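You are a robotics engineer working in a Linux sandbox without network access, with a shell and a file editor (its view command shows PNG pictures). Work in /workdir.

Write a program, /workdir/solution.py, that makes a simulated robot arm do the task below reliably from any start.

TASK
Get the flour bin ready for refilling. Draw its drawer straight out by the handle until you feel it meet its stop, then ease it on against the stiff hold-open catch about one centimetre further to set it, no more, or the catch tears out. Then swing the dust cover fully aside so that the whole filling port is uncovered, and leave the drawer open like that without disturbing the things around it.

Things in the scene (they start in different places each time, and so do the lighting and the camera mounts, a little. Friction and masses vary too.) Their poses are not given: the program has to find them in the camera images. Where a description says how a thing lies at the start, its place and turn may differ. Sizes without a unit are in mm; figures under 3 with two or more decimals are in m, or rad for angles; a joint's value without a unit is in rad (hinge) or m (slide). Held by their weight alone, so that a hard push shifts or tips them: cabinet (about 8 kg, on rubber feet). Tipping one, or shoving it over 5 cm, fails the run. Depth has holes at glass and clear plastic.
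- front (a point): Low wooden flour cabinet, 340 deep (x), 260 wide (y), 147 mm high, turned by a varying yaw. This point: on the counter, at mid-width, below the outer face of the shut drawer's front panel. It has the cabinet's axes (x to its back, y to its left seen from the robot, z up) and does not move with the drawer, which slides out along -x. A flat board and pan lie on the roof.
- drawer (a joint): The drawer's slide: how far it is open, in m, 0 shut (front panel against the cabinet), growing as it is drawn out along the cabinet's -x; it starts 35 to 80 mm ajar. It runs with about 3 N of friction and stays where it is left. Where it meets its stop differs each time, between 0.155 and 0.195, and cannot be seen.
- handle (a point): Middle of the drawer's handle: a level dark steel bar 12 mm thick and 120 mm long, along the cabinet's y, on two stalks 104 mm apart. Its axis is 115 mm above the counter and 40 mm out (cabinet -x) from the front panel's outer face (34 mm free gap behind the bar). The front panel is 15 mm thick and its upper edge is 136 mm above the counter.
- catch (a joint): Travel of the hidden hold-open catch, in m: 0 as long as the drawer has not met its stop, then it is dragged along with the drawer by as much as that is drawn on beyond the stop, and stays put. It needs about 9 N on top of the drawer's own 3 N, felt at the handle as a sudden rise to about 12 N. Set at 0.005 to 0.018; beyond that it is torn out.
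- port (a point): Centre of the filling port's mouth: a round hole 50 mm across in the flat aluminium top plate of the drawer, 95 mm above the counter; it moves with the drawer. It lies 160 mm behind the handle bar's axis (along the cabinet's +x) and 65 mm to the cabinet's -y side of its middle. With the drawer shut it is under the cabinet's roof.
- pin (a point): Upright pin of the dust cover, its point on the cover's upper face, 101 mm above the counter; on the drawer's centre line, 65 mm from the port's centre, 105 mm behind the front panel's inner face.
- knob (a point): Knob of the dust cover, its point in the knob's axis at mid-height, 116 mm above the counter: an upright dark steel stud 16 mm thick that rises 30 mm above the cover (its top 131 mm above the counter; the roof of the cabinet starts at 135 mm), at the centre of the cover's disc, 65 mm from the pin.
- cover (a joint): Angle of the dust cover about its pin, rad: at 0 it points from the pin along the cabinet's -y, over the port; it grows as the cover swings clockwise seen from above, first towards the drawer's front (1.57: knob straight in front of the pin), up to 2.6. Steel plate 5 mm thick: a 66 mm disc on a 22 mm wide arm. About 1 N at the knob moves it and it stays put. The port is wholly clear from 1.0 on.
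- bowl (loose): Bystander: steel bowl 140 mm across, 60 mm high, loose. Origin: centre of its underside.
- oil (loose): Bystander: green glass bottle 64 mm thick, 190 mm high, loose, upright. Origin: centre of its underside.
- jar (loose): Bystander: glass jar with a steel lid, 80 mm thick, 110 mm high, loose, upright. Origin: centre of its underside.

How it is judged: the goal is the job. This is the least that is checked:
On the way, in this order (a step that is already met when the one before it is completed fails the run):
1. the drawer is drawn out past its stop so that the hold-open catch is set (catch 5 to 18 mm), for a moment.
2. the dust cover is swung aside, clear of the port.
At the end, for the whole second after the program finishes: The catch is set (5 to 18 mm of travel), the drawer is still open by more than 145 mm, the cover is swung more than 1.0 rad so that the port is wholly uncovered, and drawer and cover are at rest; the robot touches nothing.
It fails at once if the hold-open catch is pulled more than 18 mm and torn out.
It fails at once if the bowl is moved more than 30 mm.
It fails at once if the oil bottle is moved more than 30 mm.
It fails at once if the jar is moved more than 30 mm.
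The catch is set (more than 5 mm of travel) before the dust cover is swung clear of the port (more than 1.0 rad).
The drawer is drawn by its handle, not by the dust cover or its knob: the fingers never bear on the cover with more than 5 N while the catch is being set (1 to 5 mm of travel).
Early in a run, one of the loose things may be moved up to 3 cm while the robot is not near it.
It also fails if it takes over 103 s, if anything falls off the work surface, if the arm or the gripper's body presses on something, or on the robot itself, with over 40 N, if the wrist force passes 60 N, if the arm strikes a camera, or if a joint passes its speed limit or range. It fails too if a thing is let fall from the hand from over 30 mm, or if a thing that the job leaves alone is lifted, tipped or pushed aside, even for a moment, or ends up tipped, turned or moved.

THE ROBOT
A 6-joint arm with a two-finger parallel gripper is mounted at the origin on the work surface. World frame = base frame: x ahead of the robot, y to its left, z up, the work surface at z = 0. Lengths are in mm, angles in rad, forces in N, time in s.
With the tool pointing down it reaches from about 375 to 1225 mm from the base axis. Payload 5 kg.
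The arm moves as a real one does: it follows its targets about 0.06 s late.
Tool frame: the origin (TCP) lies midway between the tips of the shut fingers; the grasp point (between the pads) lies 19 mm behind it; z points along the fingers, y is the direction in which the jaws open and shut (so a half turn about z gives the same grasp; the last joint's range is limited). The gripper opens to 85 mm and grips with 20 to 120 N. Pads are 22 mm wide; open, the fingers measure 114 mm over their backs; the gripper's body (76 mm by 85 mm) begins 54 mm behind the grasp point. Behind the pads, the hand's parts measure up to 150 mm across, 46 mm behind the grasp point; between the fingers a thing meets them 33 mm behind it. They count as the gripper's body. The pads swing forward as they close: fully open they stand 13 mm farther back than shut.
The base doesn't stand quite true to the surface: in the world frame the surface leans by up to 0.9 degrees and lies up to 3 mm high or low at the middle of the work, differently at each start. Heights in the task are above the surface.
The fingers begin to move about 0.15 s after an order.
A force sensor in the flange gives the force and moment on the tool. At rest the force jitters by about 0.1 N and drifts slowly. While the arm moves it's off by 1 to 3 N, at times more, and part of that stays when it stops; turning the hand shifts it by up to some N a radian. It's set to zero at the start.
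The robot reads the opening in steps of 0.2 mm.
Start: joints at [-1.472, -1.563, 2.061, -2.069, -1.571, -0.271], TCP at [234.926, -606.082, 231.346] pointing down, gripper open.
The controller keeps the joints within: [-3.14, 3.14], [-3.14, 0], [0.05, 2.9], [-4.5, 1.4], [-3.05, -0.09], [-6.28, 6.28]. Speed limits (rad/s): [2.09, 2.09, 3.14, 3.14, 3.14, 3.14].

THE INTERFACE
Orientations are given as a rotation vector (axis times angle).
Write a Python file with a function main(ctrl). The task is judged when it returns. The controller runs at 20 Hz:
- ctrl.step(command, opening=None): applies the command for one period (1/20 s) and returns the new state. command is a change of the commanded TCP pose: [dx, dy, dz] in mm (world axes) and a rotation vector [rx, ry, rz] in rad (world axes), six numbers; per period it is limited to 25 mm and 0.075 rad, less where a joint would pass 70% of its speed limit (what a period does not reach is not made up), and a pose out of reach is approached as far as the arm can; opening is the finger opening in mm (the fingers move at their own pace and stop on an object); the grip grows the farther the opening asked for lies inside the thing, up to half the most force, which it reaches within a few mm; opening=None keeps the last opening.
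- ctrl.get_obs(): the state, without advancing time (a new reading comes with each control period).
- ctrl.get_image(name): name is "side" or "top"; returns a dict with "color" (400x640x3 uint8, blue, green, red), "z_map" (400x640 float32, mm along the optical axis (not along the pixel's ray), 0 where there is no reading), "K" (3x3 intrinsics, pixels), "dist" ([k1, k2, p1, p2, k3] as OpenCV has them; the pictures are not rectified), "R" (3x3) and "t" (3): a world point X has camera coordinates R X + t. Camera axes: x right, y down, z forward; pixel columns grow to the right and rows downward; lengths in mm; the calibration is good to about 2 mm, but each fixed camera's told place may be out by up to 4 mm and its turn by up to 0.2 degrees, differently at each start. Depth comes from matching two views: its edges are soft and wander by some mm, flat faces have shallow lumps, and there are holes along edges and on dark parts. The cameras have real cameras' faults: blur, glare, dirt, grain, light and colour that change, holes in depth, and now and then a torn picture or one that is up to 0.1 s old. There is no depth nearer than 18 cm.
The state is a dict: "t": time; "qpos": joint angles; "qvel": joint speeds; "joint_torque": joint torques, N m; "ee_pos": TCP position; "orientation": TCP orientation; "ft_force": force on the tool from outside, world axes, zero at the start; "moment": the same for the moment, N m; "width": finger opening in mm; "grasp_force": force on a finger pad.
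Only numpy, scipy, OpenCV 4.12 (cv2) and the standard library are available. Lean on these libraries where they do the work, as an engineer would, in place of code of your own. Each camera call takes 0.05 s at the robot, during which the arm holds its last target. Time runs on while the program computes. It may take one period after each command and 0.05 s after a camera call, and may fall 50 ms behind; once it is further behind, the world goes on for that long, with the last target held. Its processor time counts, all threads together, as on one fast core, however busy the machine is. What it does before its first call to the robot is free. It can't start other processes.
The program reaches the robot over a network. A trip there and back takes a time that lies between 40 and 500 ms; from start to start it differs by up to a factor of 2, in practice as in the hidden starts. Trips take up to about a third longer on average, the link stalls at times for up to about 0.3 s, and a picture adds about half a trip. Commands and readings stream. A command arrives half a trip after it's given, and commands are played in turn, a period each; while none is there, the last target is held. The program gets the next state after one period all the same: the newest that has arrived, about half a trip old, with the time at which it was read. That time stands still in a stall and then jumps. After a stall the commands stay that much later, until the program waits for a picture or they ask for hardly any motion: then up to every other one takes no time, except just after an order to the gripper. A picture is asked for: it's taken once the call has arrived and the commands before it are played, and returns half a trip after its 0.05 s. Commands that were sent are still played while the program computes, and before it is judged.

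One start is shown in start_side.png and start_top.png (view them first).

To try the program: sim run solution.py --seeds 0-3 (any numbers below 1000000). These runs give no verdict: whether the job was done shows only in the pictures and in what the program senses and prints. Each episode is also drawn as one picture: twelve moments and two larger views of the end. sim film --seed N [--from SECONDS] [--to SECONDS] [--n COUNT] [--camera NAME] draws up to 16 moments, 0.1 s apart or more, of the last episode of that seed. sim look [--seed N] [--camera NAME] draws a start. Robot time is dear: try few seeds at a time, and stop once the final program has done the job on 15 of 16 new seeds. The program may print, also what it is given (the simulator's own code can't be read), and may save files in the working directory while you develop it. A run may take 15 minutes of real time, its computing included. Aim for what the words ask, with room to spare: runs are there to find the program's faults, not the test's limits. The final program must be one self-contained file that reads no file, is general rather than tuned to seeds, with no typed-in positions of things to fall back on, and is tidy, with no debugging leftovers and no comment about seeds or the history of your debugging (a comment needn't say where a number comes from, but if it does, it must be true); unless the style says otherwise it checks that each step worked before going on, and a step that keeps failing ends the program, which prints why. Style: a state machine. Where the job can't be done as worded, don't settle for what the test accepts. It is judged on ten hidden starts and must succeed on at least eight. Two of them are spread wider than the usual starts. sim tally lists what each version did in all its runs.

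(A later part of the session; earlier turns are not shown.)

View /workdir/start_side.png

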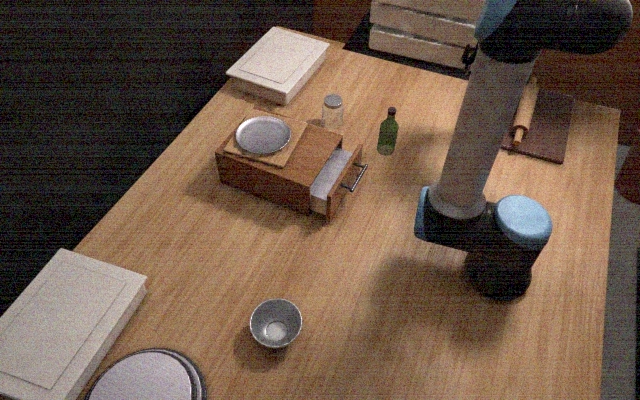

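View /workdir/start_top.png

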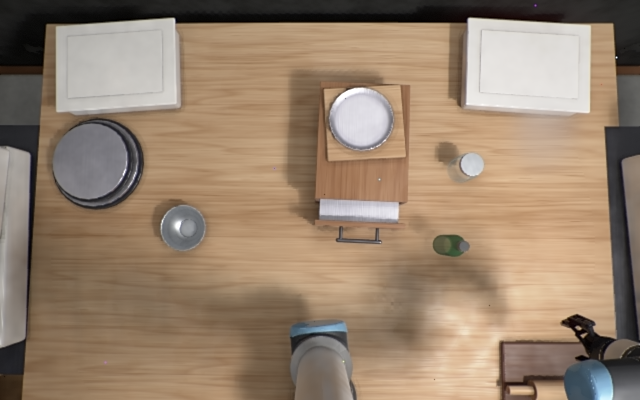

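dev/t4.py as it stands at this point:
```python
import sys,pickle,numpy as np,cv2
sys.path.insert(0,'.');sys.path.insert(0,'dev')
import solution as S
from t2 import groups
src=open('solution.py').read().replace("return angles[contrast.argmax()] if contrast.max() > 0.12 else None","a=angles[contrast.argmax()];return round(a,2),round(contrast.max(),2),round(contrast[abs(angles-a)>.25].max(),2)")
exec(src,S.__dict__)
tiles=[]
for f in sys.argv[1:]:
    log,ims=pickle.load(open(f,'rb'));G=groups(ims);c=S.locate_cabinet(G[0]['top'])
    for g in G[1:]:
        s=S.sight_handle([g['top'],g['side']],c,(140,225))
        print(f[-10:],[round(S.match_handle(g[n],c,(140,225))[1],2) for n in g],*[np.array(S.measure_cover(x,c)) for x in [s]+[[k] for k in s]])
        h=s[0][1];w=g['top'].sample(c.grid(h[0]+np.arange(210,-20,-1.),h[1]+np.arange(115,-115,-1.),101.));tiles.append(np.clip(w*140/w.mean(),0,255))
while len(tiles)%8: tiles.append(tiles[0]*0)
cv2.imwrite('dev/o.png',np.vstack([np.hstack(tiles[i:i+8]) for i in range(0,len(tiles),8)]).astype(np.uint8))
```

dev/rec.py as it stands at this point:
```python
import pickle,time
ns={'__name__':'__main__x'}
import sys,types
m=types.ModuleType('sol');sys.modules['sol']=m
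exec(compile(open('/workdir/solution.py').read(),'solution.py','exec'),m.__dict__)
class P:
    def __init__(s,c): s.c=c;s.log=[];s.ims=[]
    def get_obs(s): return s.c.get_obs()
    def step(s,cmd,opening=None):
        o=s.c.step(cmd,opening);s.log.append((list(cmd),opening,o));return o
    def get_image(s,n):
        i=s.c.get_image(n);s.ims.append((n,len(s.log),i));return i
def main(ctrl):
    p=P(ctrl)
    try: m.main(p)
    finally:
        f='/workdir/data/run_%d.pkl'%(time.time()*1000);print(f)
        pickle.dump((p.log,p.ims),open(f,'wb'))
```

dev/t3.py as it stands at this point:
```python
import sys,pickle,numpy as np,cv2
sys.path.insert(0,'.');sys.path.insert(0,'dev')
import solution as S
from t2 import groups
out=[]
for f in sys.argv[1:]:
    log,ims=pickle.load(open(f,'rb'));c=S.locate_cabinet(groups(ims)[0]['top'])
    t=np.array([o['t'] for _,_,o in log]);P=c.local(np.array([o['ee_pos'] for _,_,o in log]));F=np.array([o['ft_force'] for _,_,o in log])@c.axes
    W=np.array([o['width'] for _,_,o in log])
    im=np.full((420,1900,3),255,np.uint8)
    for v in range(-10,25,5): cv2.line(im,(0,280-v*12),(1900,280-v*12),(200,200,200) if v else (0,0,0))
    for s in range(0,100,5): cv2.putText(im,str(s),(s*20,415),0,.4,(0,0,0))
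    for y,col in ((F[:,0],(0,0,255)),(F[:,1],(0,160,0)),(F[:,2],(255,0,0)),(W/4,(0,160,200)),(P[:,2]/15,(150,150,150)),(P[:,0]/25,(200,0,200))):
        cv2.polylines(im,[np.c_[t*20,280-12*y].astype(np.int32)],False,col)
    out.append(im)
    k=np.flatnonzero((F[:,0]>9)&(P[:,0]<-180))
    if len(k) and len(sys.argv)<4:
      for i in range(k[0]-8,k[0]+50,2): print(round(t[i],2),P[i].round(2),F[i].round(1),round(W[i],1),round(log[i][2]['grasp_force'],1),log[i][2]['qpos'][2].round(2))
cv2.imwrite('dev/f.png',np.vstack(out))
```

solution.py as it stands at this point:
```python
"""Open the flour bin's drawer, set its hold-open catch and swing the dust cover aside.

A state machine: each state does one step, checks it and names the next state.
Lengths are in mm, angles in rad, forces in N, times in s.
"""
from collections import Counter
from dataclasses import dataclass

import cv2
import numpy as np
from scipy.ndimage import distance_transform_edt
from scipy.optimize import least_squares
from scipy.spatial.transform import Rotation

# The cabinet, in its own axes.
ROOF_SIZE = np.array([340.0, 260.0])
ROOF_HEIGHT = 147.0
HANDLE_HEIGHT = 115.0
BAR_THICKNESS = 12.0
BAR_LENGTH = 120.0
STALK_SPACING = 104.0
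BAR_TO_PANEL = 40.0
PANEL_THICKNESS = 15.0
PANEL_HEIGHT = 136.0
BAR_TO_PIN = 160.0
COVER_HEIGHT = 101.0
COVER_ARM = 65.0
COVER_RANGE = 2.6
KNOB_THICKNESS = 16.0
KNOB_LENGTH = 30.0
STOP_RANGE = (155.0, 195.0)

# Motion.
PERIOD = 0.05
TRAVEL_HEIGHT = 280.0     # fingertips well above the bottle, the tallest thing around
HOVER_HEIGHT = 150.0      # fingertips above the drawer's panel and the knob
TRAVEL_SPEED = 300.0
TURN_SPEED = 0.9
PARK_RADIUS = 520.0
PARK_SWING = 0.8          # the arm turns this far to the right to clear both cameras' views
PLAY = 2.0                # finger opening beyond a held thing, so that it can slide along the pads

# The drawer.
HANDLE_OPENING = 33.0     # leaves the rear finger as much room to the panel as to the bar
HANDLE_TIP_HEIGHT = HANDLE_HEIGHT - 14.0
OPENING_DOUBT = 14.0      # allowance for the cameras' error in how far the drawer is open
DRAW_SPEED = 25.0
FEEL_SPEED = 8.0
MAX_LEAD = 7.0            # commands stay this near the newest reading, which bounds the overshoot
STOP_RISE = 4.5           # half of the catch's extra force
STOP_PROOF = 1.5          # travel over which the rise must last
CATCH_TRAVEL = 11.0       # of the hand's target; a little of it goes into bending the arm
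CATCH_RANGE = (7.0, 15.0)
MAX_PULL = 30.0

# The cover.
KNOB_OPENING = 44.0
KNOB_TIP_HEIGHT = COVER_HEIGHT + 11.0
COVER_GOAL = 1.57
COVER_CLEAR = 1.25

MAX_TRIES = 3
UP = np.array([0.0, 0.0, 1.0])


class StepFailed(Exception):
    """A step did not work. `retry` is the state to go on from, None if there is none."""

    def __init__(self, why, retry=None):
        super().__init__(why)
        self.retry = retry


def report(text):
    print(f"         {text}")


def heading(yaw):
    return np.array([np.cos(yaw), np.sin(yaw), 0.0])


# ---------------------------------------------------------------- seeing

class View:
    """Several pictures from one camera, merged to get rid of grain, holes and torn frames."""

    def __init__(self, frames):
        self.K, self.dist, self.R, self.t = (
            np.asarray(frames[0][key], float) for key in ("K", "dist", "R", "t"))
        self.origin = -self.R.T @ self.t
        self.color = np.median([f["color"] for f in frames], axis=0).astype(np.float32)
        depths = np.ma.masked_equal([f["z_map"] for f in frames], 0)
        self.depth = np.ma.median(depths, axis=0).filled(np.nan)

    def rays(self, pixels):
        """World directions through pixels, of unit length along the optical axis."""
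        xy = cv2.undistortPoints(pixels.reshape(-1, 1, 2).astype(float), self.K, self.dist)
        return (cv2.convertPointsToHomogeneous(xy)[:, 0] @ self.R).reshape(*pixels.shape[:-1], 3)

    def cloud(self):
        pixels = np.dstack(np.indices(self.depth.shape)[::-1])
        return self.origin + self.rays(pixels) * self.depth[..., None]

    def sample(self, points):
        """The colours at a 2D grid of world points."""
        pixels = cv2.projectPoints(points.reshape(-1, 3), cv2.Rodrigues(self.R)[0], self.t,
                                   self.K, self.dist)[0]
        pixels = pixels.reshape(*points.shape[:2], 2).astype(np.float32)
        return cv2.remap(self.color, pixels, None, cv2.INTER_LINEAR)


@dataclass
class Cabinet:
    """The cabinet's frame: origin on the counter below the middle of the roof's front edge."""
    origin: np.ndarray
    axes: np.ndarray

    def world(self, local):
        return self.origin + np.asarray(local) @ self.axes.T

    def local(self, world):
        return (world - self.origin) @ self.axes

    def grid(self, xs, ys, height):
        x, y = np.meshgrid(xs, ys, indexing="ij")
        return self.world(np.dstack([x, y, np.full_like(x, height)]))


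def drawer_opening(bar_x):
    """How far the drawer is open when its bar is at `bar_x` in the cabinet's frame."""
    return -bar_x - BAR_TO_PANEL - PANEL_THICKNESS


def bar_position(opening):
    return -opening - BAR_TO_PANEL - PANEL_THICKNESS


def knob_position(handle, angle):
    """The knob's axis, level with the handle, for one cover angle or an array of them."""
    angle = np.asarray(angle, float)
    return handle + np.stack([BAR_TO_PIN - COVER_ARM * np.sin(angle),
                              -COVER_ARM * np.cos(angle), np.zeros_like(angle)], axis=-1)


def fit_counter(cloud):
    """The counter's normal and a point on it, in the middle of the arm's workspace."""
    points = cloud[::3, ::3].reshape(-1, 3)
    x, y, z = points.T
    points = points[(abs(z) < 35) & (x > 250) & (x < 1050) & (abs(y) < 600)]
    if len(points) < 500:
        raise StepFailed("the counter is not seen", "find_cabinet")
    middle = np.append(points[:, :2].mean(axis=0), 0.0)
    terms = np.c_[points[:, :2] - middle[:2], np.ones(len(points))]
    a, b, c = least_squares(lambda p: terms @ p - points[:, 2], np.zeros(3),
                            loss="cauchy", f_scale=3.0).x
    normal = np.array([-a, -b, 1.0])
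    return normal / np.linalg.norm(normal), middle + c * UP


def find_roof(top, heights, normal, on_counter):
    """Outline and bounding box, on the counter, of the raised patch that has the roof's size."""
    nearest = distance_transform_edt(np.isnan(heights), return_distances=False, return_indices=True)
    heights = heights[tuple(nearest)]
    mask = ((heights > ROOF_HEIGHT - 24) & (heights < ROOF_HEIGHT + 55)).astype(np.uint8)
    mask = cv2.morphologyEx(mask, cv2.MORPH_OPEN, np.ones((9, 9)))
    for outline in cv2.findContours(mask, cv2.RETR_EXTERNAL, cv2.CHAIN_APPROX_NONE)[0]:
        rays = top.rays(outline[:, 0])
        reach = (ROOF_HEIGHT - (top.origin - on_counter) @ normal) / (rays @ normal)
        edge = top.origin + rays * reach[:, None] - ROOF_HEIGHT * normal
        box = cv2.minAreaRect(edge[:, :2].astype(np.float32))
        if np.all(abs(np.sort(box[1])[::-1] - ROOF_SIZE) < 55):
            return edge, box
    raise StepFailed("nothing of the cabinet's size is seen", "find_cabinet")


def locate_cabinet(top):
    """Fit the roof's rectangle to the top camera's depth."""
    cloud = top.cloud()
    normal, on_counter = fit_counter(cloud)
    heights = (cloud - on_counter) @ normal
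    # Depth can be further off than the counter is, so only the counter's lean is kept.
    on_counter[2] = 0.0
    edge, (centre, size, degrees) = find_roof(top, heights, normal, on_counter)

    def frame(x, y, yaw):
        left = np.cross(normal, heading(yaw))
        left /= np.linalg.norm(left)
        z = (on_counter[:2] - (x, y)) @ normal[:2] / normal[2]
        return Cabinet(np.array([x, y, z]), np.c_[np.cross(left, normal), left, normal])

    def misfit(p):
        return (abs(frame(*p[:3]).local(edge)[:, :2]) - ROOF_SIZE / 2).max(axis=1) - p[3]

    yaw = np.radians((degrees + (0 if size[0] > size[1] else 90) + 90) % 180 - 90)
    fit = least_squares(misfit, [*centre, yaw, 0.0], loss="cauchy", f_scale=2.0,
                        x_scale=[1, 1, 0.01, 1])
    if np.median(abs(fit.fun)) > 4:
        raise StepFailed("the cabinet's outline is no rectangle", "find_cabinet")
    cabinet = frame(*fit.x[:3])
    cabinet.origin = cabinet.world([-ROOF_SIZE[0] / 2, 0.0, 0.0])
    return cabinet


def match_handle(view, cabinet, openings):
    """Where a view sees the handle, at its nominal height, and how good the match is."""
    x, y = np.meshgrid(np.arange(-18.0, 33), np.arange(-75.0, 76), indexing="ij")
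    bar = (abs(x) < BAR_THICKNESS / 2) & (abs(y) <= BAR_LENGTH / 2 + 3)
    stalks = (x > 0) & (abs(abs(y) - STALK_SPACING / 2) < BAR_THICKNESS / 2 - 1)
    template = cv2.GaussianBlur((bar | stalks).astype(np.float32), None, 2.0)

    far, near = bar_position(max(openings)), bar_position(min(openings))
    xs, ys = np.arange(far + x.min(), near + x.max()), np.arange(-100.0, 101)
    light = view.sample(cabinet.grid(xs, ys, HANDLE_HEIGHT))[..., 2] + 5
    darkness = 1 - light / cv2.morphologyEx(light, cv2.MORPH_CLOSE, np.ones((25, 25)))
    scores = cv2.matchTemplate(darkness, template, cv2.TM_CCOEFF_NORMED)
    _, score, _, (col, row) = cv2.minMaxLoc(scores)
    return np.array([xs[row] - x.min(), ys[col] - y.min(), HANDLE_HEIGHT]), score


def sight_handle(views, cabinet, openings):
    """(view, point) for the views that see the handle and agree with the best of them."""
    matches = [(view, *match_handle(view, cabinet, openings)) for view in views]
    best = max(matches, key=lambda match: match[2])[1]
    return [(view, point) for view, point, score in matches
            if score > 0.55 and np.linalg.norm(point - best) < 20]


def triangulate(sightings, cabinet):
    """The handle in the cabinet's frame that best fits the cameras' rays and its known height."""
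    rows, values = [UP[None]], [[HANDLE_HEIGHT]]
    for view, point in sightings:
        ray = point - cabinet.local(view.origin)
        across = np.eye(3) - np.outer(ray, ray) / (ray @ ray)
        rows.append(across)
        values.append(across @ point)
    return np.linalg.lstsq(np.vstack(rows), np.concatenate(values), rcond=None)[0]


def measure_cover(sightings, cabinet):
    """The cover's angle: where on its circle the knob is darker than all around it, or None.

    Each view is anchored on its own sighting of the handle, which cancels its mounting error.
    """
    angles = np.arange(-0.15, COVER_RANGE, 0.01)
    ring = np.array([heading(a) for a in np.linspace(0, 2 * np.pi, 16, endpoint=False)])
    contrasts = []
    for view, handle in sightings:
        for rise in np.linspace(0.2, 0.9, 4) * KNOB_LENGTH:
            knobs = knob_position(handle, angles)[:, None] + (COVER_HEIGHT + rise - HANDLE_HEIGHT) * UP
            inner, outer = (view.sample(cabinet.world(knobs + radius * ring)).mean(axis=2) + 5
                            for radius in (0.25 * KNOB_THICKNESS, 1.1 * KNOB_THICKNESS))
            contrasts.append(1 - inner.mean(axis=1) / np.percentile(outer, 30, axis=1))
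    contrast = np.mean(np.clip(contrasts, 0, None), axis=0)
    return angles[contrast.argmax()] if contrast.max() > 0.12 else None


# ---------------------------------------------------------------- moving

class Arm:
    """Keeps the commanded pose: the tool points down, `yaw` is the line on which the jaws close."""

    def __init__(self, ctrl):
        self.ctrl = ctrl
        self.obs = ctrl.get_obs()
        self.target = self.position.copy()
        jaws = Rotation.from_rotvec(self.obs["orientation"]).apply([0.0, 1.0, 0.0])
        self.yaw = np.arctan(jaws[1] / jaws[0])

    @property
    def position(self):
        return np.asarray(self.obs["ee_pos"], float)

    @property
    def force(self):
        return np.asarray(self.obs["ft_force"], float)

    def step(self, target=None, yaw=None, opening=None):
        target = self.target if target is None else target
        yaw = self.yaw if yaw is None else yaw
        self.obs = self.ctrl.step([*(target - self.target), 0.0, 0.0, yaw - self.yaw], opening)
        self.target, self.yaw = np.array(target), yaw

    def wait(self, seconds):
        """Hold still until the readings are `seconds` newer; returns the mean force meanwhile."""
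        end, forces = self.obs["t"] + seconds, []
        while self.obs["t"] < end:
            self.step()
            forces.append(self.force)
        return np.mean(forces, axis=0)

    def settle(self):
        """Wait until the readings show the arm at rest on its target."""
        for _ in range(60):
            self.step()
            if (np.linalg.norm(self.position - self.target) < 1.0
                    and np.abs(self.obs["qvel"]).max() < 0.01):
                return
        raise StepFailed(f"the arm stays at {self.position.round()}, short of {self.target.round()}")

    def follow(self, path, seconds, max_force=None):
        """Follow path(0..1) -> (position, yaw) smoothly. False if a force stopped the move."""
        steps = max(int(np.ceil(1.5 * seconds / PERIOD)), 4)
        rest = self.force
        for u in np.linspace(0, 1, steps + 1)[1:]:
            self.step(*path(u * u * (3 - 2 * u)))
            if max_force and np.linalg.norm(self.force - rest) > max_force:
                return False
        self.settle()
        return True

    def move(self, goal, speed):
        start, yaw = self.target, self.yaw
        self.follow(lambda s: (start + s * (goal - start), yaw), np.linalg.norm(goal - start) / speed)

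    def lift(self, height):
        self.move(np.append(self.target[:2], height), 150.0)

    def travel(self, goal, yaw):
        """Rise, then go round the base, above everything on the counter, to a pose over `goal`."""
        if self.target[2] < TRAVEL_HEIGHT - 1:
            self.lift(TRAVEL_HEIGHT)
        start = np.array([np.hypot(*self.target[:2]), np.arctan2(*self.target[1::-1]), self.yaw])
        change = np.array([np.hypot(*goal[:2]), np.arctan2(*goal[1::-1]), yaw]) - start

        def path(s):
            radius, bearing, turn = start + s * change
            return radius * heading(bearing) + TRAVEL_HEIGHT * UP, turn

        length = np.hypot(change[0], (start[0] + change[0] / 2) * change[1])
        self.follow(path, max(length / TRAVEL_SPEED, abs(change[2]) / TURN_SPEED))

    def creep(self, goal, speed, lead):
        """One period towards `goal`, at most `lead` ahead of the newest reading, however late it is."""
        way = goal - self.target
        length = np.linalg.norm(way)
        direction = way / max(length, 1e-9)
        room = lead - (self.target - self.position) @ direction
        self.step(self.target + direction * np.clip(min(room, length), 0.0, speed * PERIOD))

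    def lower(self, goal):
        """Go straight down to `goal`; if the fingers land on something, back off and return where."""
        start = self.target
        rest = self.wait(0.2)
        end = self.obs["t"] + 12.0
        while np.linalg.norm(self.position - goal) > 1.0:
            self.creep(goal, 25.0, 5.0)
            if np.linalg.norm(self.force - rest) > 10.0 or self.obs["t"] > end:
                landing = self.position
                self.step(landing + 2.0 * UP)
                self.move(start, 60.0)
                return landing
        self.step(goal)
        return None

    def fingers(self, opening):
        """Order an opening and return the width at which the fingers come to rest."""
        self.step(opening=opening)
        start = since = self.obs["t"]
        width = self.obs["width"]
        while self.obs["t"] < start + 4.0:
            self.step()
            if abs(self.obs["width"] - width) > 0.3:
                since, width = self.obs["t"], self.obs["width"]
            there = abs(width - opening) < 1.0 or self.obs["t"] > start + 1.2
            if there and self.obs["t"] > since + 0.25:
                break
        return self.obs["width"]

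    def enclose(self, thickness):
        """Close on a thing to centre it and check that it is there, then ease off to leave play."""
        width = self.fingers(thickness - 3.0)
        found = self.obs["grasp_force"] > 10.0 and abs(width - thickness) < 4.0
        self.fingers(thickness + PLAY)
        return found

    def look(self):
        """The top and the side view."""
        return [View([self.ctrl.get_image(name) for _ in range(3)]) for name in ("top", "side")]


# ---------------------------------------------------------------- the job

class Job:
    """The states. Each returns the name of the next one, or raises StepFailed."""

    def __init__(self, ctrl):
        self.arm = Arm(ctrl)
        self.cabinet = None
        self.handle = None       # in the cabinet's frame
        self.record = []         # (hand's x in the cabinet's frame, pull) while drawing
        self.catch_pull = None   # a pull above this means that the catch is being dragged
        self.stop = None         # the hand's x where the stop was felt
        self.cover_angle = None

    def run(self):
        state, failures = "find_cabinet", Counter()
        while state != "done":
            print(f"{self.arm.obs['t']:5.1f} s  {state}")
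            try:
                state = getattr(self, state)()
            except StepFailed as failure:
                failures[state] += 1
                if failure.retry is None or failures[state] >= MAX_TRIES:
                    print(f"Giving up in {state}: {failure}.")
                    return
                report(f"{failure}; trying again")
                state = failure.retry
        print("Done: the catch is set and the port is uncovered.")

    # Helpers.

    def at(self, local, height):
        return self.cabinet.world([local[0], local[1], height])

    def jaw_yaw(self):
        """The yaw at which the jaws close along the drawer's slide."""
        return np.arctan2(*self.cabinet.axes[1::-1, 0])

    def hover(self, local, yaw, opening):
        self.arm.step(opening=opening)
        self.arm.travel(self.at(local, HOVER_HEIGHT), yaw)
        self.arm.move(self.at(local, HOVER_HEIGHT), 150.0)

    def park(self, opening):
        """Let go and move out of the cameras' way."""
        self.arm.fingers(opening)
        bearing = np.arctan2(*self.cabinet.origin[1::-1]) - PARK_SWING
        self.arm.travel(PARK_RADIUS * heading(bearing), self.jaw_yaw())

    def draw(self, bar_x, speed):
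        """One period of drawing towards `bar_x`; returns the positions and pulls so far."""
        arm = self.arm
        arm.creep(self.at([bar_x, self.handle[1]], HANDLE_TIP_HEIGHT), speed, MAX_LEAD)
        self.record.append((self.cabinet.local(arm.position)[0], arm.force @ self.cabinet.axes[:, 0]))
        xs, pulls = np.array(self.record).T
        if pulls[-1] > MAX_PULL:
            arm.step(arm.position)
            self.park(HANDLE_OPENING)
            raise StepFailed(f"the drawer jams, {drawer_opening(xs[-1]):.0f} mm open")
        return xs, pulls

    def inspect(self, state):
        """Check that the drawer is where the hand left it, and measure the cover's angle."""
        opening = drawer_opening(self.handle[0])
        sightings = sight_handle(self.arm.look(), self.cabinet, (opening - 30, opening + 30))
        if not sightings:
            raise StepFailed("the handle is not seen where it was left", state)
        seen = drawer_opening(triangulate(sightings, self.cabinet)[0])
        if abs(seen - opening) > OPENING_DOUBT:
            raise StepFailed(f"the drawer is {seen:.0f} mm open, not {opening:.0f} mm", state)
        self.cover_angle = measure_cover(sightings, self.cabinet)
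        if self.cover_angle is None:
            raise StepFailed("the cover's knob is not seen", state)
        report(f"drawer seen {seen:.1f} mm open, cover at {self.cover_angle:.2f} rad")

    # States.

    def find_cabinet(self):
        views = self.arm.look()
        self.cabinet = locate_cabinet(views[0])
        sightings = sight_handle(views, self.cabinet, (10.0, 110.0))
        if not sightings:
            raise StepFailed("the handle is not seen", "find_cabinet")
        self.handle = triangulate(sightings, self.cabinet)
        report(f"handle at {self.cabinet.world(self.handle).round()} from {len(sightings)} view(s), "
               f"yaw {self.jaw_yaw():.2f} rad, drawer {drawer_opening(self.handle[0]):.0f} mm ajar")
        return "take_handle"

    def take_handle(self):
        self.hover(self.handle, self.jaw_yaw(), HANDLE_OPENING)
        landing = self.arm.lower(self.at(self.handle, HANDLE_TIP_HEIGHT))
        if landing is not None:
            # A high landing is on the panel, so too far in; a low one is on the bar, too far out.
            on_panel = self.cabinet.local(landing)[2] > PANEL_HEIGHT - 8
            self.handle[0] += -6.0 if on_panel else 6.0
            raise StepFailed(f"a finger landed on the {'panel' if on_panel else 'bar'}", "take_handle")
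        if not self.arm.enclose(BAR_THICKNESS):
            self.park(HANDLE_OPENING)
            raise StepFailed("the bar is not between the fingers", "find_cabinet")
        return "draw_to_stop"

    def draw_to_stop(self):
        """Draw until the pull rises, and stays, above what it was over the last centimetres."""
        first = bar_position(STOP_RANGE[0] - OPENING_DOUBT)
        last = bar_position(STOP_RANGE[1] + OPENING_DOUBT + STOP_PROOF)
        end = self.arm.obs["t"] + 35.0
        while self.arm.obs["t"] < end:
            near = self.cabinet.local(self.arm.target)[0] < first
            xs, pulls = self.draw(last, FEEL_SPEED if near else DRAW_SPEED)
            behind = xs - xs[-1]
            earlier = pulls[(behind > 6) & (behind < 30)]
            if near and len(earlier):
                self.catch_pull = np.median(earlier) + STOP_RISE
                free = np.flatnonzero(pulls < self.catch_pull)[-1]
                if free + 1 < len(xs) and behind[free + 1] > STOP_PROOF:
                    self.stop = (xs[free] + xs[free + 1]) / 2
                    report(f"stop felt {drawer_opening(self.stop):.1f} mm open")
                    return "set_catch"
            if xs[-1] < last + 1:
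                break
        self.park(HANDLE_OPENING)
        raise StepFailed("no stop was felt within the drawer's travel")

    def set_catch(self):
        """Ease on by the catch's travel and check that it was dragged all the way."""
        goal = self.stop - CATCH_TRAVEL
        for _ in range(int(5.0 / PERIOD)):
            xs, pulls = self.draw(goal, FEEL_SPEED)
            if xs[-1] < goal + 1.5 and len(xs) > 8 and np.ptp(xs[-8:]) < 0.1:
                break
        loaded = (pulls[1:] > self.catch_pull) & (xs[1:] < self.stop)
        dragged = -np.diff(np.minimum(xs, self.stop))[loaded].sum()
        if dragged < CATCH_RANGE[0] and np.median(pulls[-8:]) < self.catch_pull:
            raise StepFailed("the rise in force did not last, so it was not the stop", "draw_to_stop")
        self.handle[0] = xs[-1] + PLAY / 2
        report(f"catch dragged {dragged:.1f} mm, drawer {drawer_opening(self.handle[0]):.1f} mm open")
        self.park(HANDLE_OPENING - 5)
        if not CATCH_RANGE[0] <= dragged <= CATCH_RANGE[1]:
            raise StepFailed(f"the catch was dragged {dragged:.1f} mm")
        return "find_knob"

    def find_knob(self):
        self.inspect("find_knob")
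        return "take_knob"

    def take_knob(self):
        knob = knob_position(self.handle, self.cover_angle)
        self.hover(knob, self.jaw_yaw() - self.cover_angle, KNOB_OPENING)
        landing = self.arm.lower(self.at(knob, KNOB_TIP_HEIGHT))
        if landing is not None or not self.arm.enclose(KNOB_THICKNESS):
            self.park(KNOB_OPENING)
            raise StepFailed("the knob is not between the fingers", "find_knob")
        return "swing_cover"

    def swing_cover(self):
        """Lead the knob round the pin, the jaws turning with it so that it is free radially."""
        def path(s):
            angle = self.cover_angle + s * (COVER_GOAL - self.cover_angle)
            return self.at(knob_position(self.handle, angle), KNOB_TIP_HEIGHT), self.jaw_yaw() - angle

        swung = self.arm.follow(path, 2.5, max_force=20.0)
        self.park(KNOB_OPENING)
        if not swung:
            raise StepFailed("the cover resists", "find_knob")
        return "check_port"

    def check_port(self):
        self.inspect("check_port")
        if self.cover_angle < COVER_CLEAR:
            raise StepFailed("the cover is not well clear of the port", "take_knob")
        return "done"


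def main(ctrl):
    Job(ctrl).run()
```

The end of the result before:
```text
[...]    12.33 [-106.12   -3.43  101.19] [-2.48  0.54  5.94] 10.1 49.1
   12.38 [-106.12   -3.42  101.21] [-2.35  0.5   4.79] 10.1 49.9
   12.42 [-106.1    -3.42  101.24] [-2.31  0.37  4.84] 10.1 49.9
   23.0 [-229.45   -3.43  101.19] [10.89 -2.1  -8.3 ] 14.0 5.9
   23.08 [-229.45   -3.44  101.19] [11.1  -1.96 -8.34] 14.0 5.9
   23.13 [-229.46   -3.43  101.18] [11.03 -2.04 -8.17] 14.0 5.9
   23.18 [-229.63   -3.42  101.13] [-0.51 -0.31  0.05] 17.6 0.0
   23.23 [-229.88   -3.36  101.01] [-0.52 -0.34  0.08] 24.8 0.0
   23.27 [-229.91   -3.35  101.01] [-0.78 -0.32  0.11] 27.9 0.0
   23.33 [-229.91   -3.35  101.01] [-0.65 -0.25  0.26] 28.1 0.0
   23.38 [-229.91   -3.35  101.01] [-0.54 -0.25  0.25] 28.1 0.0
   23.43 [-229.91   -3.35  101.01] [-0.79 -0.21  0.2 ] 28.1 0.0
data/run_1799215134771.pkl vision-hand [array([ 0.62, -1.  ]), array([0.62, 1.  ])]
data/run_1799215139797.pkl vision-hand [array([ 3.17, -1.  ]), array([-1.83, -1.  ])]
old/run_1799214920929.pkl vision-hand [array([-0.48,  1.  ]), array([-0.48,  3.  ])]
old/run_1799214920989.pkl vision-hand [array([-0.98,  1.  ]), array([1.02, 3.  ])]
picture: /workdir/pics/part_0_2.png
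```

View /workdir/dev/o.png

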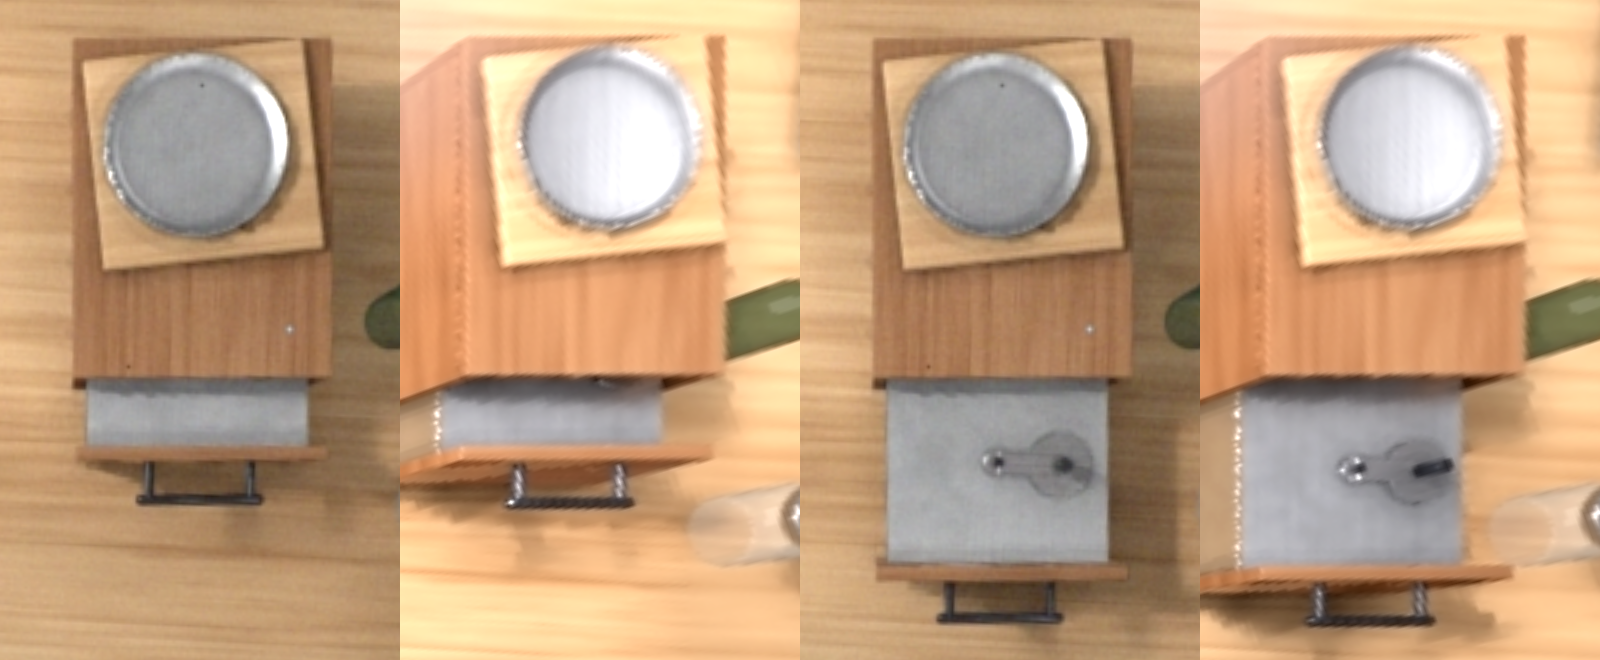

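```bash
cd /workdir; cat > dev/finger.py <<'E'
import sys,types,numpy as np
m=types.ModuleType('sol');sys.modules['sol']=m
exec(open('/workdir/solution.py').read(),m.__dict__)
def main(ctrl):
    j=m.Job(ctrl);a=j.arm;j.find_cabinet();j.take_handle();c=j.cabinet
    bar=j.handle[0];y=j.handle[1]
    a.fingers(33);a.lift(150)
    a.move(j.at([bar-50,y],150),80)
    # rear finger's back against the bar, at several distances from the tip
    for h in (109,101,93,86,79):
        a.move(j.at([bar-50,y],h),60);f0=a.wait(.3)@c.axes[:,0]
        on=None;n=0
        while True:
            a.creep(j.at([bar,y],h),6,3)
            x=c.local(a.position)[0];f=a.force@c.axes[:,0]-f0
            if f<-1.7:
                n+=1
                if n==1:on=x
            else:n=0
            if n>=5:break
        a.settle();e=c.local(a.position)[0]
        print('tip to bar',115-h,'thickness',bar-6-on-16.5,'force',a.wait(.2)@c.axes[:,0]-f0)
        bar+=e-on
        a.move(j.at([bar-50,y],h),60)
E
sim run dev/finger.py --seeds 0
```

```text
seed 0: ran (48.76 s, 0.08 s of it while the program computed)
  peaks (forces smoothed over 0.04 s; joint_speed as a share of its limit): {'wrist_N': 5.52, 'joint_speed': 0.23}
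  printed:
             handle at [485.  60. 115.] from 2 view(s), yaw -0.08 rad, drawer 75 mm ajar
    tip to bar 6 thickness 11.572514103744851 force -3.104760902976681
    tip to bar 14 thickness 11.737879322857054 force -3.046817617521056
    tip to bar 22 thickness 11.69319441904841 force -3.003908237805628
    tip to bar 29 thickness 11.766553246630053 force -3.415670571052291
    tip to bar 36 thickness 19.22532883074817 force -3.2271639927173283
seed 0 drawn, picture: /workdir/pics/film_16_0.png
1 run
```

```bash
cd /workdir; cat > dev/edit2.py <<'E'
s=open('solution.py').read()
def between(a,b,new):
    global s
    i=s.index(a);j=s.index(b,i);s=s[:i]+new+s[j:]
def rep(a,b):
    global s
    assert s.count(a)==1,a
    s=s.replace(a,b)
rep("PANEL_HEIGHT = 136.0\n","")
rep("HANDLE_OPENING = 33.0 ","HANDLE_OPENING = 34.0 ")
rep("HANDLE_HEIGHT - 14.0","HANDLE_HEIGHT - 12.0")
rep("OPENING_DOUBT = 14.0      # allowance for the cameras' error in how far the drawer is open\n",
    "TOUCH_FORCE = 1.5         # half of the drawer's friction\n")
s=s.replace("OPENING_DOUBT","CAMERA_DOUBT")
rep("PLAY = 2.0 ","CAMERA_DOUBT = 15.0       # allowance for the cameras' error in a position\nFINGER_THICKNESS = 11.7   # at the pads, measured by touch\nPLAY = 2.0 ")
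rep('''            contrasts.append(1 - inner.mean(axis=1) / np.percentile(outer, 30, axis=1))''',
'''            contrasts.append((np.percentile(outer, 30, axis=1) - inner.mean(axis=1)) / np.median(outer))''')
rep('''        width = self.fingers(thickness - 3.0)
''','''        for opening in np.arange(self.obs["width"], thickness, -1.5):
            self.step(opening=opening)
        width = self.fingers(thickness - 3.0)
''')
between("    def lower(","    def fingers(",'''    def lower(self, goal):
        """Go straight down to `goal`. If the fingers land on something, back off and return False."""
        start = self.target
        rest = self.wait(0.2)
        end = self.obs["t"] + 12.0
        while np.linalg.norm(self.position - goal) > 1.0:
            self.creep(goal, 25.0, 5.0)
            if np.linalg.norm(self.force - rest) > 10.0 or self.obs["t"] > end:
                self.step(self.position + 2.0 * UP)
                self.move(start, 60.0)
                return False
        self.step(goal)
        return True

''')
between("    def hover(","    def park(",'''    def hover(self, local, yaw, opening):
        self.arm.step(opening=opening)
        self.arm.travel(self.at(local, HOVER_HEIGHT), yaw)
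        self.arm.move(self.at(local, HOVER_HEIGHT), 150.0)

''')
rep('''mm ajar")
        return "take_handle"''','''mm ajar")
        return "touch_bar"''')
between("    def take_handle(","    def draw_to_stop(",'''    def touch_bar(self):
        """Feel for the bar with the back of a finger: the gap behind it is too narrow to trust sight."""
        arm, inward = self.arm, self.cabinet.axes[:, 0]
        standoff = (HANDLE_OPENING + BAR_THICKNESS) / 2 + FINGER_THICKNESS
        start, end = (self.at([self.handle[0] - standoff + dx, self.handle[1]], HANDLE_TIP_HEIGHT)
                      for dx in (-CAMERA_DOUBT, CAMERA_DOUBT))
        arm.step(opening=HANDLE_OPENING)
        arm.travel(start, self.jaw_yaw())
        arm.move(start, 150.0)

        rest, pushes = arm.wait(0.3), []
        for _ in range(int(10.0 / PERIOD)):
            arm.creep(end, FEEL_SPEED, 4.0)
            pushes.append((rest - arm.force) @ inward)
            felt = len(pushes) >= 5 and min(pushes[-5:]) > TOUCH_FORCE
            if felt or np.linalg.norm(arm.position - end) < 1.0:
                break
        arm.settle()
        touching, bar_x = arm.wait(0.2), self.cabinet.local(arm.target)[0] + standoff
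        arm.move(arm.target - 4.0 * inward, 25.0)
        if (arm.wait(0.2) - touching) @ inward < 0.7 * TOUCH_FORCE:
            raise StepFailed("the bar is not felt", "touch_bar")
        report(f"bar felt, now {bar_x - self.handle[0]:+.1f} mm from where it was seen")
        self.handle[0] = bar_x
        return "take_handle"

    def take_handle(self):
        arm = self.arm
        arm.lift(self.at(self.handle, HOVER_HEIGHT)[2])
        arm.move(self.at(self.handle, HOVER_HEIGHT), 100.0)
        if not (arm.lower(self.at(self.handle, HANDLE_TIP_HEIGHT)) and arm.enclose(BAR_THICKNESS)):
            self.park(HANDLE_OPENING)
            raise StepFailed("the bar is not between the fingers", "find_cabinet")
        return "draw_to_stop"

''')
between("    def hover(","    def park(","")
between("        knob = knob_position(self.handle, self.cover_angle)\n","            self.park(KNOB_OPENING)",'''        arm, knob = self.arm, knob_position(self.handle, self.cover_angle)
        arm.step(opening=KNOB_OPENING)
        arm.travel(self.at(knob, HOVER_HEIGHT), self.jaw_yaw() - self.cover_angle)
        arm.move(self.at(knob, HOVER_HEIGHT), 150.0)
        if not (arm.lower(self.at(knob, KNOB_TIP_HEIGHT)) and arm.enclose(KNOB_THICKNESS)):
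''')
rep("        swung = self.arm.follow(path, 2.5, max_force=20.0)","        swung = self.arm.follow(path, 2.5, MAX_SWING_FORCE)")
rep("COVER_CLEAR = 1.25\n","COVER_CLEAR = 1.25\nMAX_SWING_FORCE = 30.0    # includes the sensor's shift as the hand turns\n")
rep("self.park(HANDLE_OPENING - 5)","self.park(HANDLE_OPENING - 6)")
open('solution.py','w').write(s)
E
python3 dev/edit2.py; python3 dev/t4.py data/run* old/run*; mv data/run* old/;  sim run dev/rec.py --seeds 2-2;sim run dev/rec.py --seeds 6-8; python3 dev/t3.py data/run*
```

View /workdir/dev/f.png

```text
133737.pkl [0.79, 0.78] [0.04       0.31999999 0.        ] [0.05       0.36000001 0.        ] [0.03       0.28999999 0.        ]
133737.pkl [0.79, 0.78] [1.55 0.41 0.13] [1.54       0.47999999 0.1       ] [1.64       0.38       0.18000001]
134015.pkl [0.98, 0.96] [0.22 0.31 0.01] [0.19 0.31 0.01] [0.22 0.31 0.02]
134015.pkl [0.98, 0.96] [1.66       0.36000001 0.08      ] [1.65 0.37 0.04] [1.7        0.34999999 0.19      ]
134771.pkl [0.92, 0.95] [0.13       0.36000001 0.02      ] [0.12       0.38999999 0.01      ] [0.15 0.34 0.04]
134771.pkl [0.92, 0.95] [1.53       0.44999999 0.13      ] [1.52       0.41999999 0.04      ] [1.58       0.49000001 0.28999999]
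139797.pkl [0.98, 0.93] [0.14       0.34999999 0.        ] [0.13       0.33000001 0.        ] [0.19 0.37 0.  ]
139797.pkl [0.98, 0.93] [1.59       0.44999999 0.13      ] [1.59       0.44999999 0.25      ] [1.6        0.44999999 0.19      ]
920929.pkl [0.99, 0.96] [0.1        0.28999999 0.01      ] [0.09       0.31999999 0.01      ] [0.13       0.28999999 0.01      ]
920929.pkl [0.99, 0.96] [1.58 0.38 0.02] [1.57       0.44999999 0.03      ] [1.58       0.31999999 0.01      ]
920989.pkl [0.86, 0.86] [0.2        0.44999999 0.01      ] [0.21 0.47 0.02] [0.24       0.41999999 0.02      ]
920989.pkl [0.86, 0.86] [1.57 0.37 0.06] [1.58       0.38999999 0.05      ] [1.53       0.36000001 0.08      ]
seed 2: ran (62.02 s, 0.15 s of it while the program computed)
  peaks (forces smoothed over 0.04 s; joint_speed as a share of its limit): {'wrist_N': 14.51, 'joint_speed': 0.4}
  printed:
      0.0 s  find_cabinet
             handle at [482. -97. 113.] from 2 view(s), yaw 0.06 rad, drawer 62 mm ajar
      0.0 s  touch_bar
             bar felt, now -4.6 mm from where it was seen
     11.3 s  take_handle
     19.8 s  draw_to_stop
             stop felt 182.8 mm open
     29.4 s  set_catch
             catch dragged 10.5 mm, drawer 192.3 mm open
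     36.0 s  find_knob
             drawer seen 184.3 mm open, cover at 0.04 rad
     36.0 s  take_knob
     48.3 s  swing_cover
     58.4 s  check_port
             drawer seen 184.3 mm open, cover at 1.55 rad
    Done: the catch is set and the port is uncovered.
    /workdir/data/run_1799215399810.pkl
seed 2 drawn, picture: /workdir/pics/film_17_2.png
1 run
seed 6: ran (65.44 s, 0.28 s of it while the program computed)
  peaks (forces smoothed over 0.04 s; joint_speed as a share of its limit): {'wrist_N': 13.91, 'joint_speed': 0.41}
  printed:
      0.0 s  find_cabinet
             handle at [ 553. -102.  116.] from 2 view(s), yaw 0.21 rad, drawer 61 mm ajar
      0.0 s  touch_bar
             bar felt, now +2.6 mm from where it was seen
     12.4 s  take_handle
     21.3 s  draw_to_stop
             stop felt 193.1 mm open
     32.7 s  set_catch
             catch dragged 10.6 mm, drawer 202.7 mm open
     39.2 s  find_knob
             drawer seen 202.2 mm open, cover at 0.17 rad
     39.2 s  take_knob
     51.7 s  swing_cover
     61.6 s  check_port
             drawer seen 202.2 mm open, cover at 1.52 rad
    Done: the catch is set and the port is uncovered.
    /workdir/data/run_1799215460105.pkl
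seed 7: ran (59.47 s, 0.17 s of it while the program computed)
  peaks (forces smoothed over 0.04 s; joint_speed as a share of its limit): {'wrist_N': 14.96, 'joint_speed': 0.43}
  printed:
      0.0 s  find_cabinet
             handle at [468.  29. 113.] from 2 view(s), yaw -0.22 rad, drawer 71 mm ajar
      0.0 s  touch_bar
             bar felt, now +2.2 mm from where it was seen
     12.7 s  take_handle
     20.7 s  draw_to_stop
             stop felt 164.6 mm open
     27.6 s  set_catch
             catch dragged 10.4 mm, drawer 174.0 mm open
     34.5 s  find_knob
             drawer seen 173.9 mm open, cover at 0.01 rad
     34.5 s  take_knob
     46.1 s  swing_cover
     56.0 s  check_port
             drawer seen 173.8 mm open, cover at 1.54 rad
    Done: the catch is set and the port is uncovered.
    /workdir/data/run_1799215451005.pkl
seed 8: ran (72.23 s, 0.24 s of it while the program computed)
  peaks (forces smoothed over 0.04 s; joint_speed as a share of its limit): {'wrist_N': 15.63, 'joint_speed': 0.44}
  printed:
      0.0 s  find_cabinet
             handle at [542.  39. 116.] from 2 view(s), yaw -0.29 rad, drawer 52 mm ajar
      0.0 s  touch_bar
             bar felt, now +4.1 mm from where it was seen
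     14.6 s  take_handle
     24.0 s  draw_to_stop
             stop felt 189.3 mm open
     36.4 s  set_catch
             catch dragged 10.4 mm, drawer 198.7 mm open
     43.9 s  find_knob
             drawer seen 198.5 mm open, cover at 0.12 rad
     43.9 s  take_knob
     57.6 s  swing_cover
     68.0 s  check_port
             drawer seen 198.5 mm open, cover at 1.48 rad
    Done: the catch is set and the port is uncovered.
    /workdir/data/run_1799215467103.pkl
seed 6 drawn, picture: /workdir/pics/film_20_6.png
seed 7 drawn, picture: /workdir/pics/film_20_7.png
seed 8 drawn, picture: /workdir/pics/film_20_8.png
3 run
```

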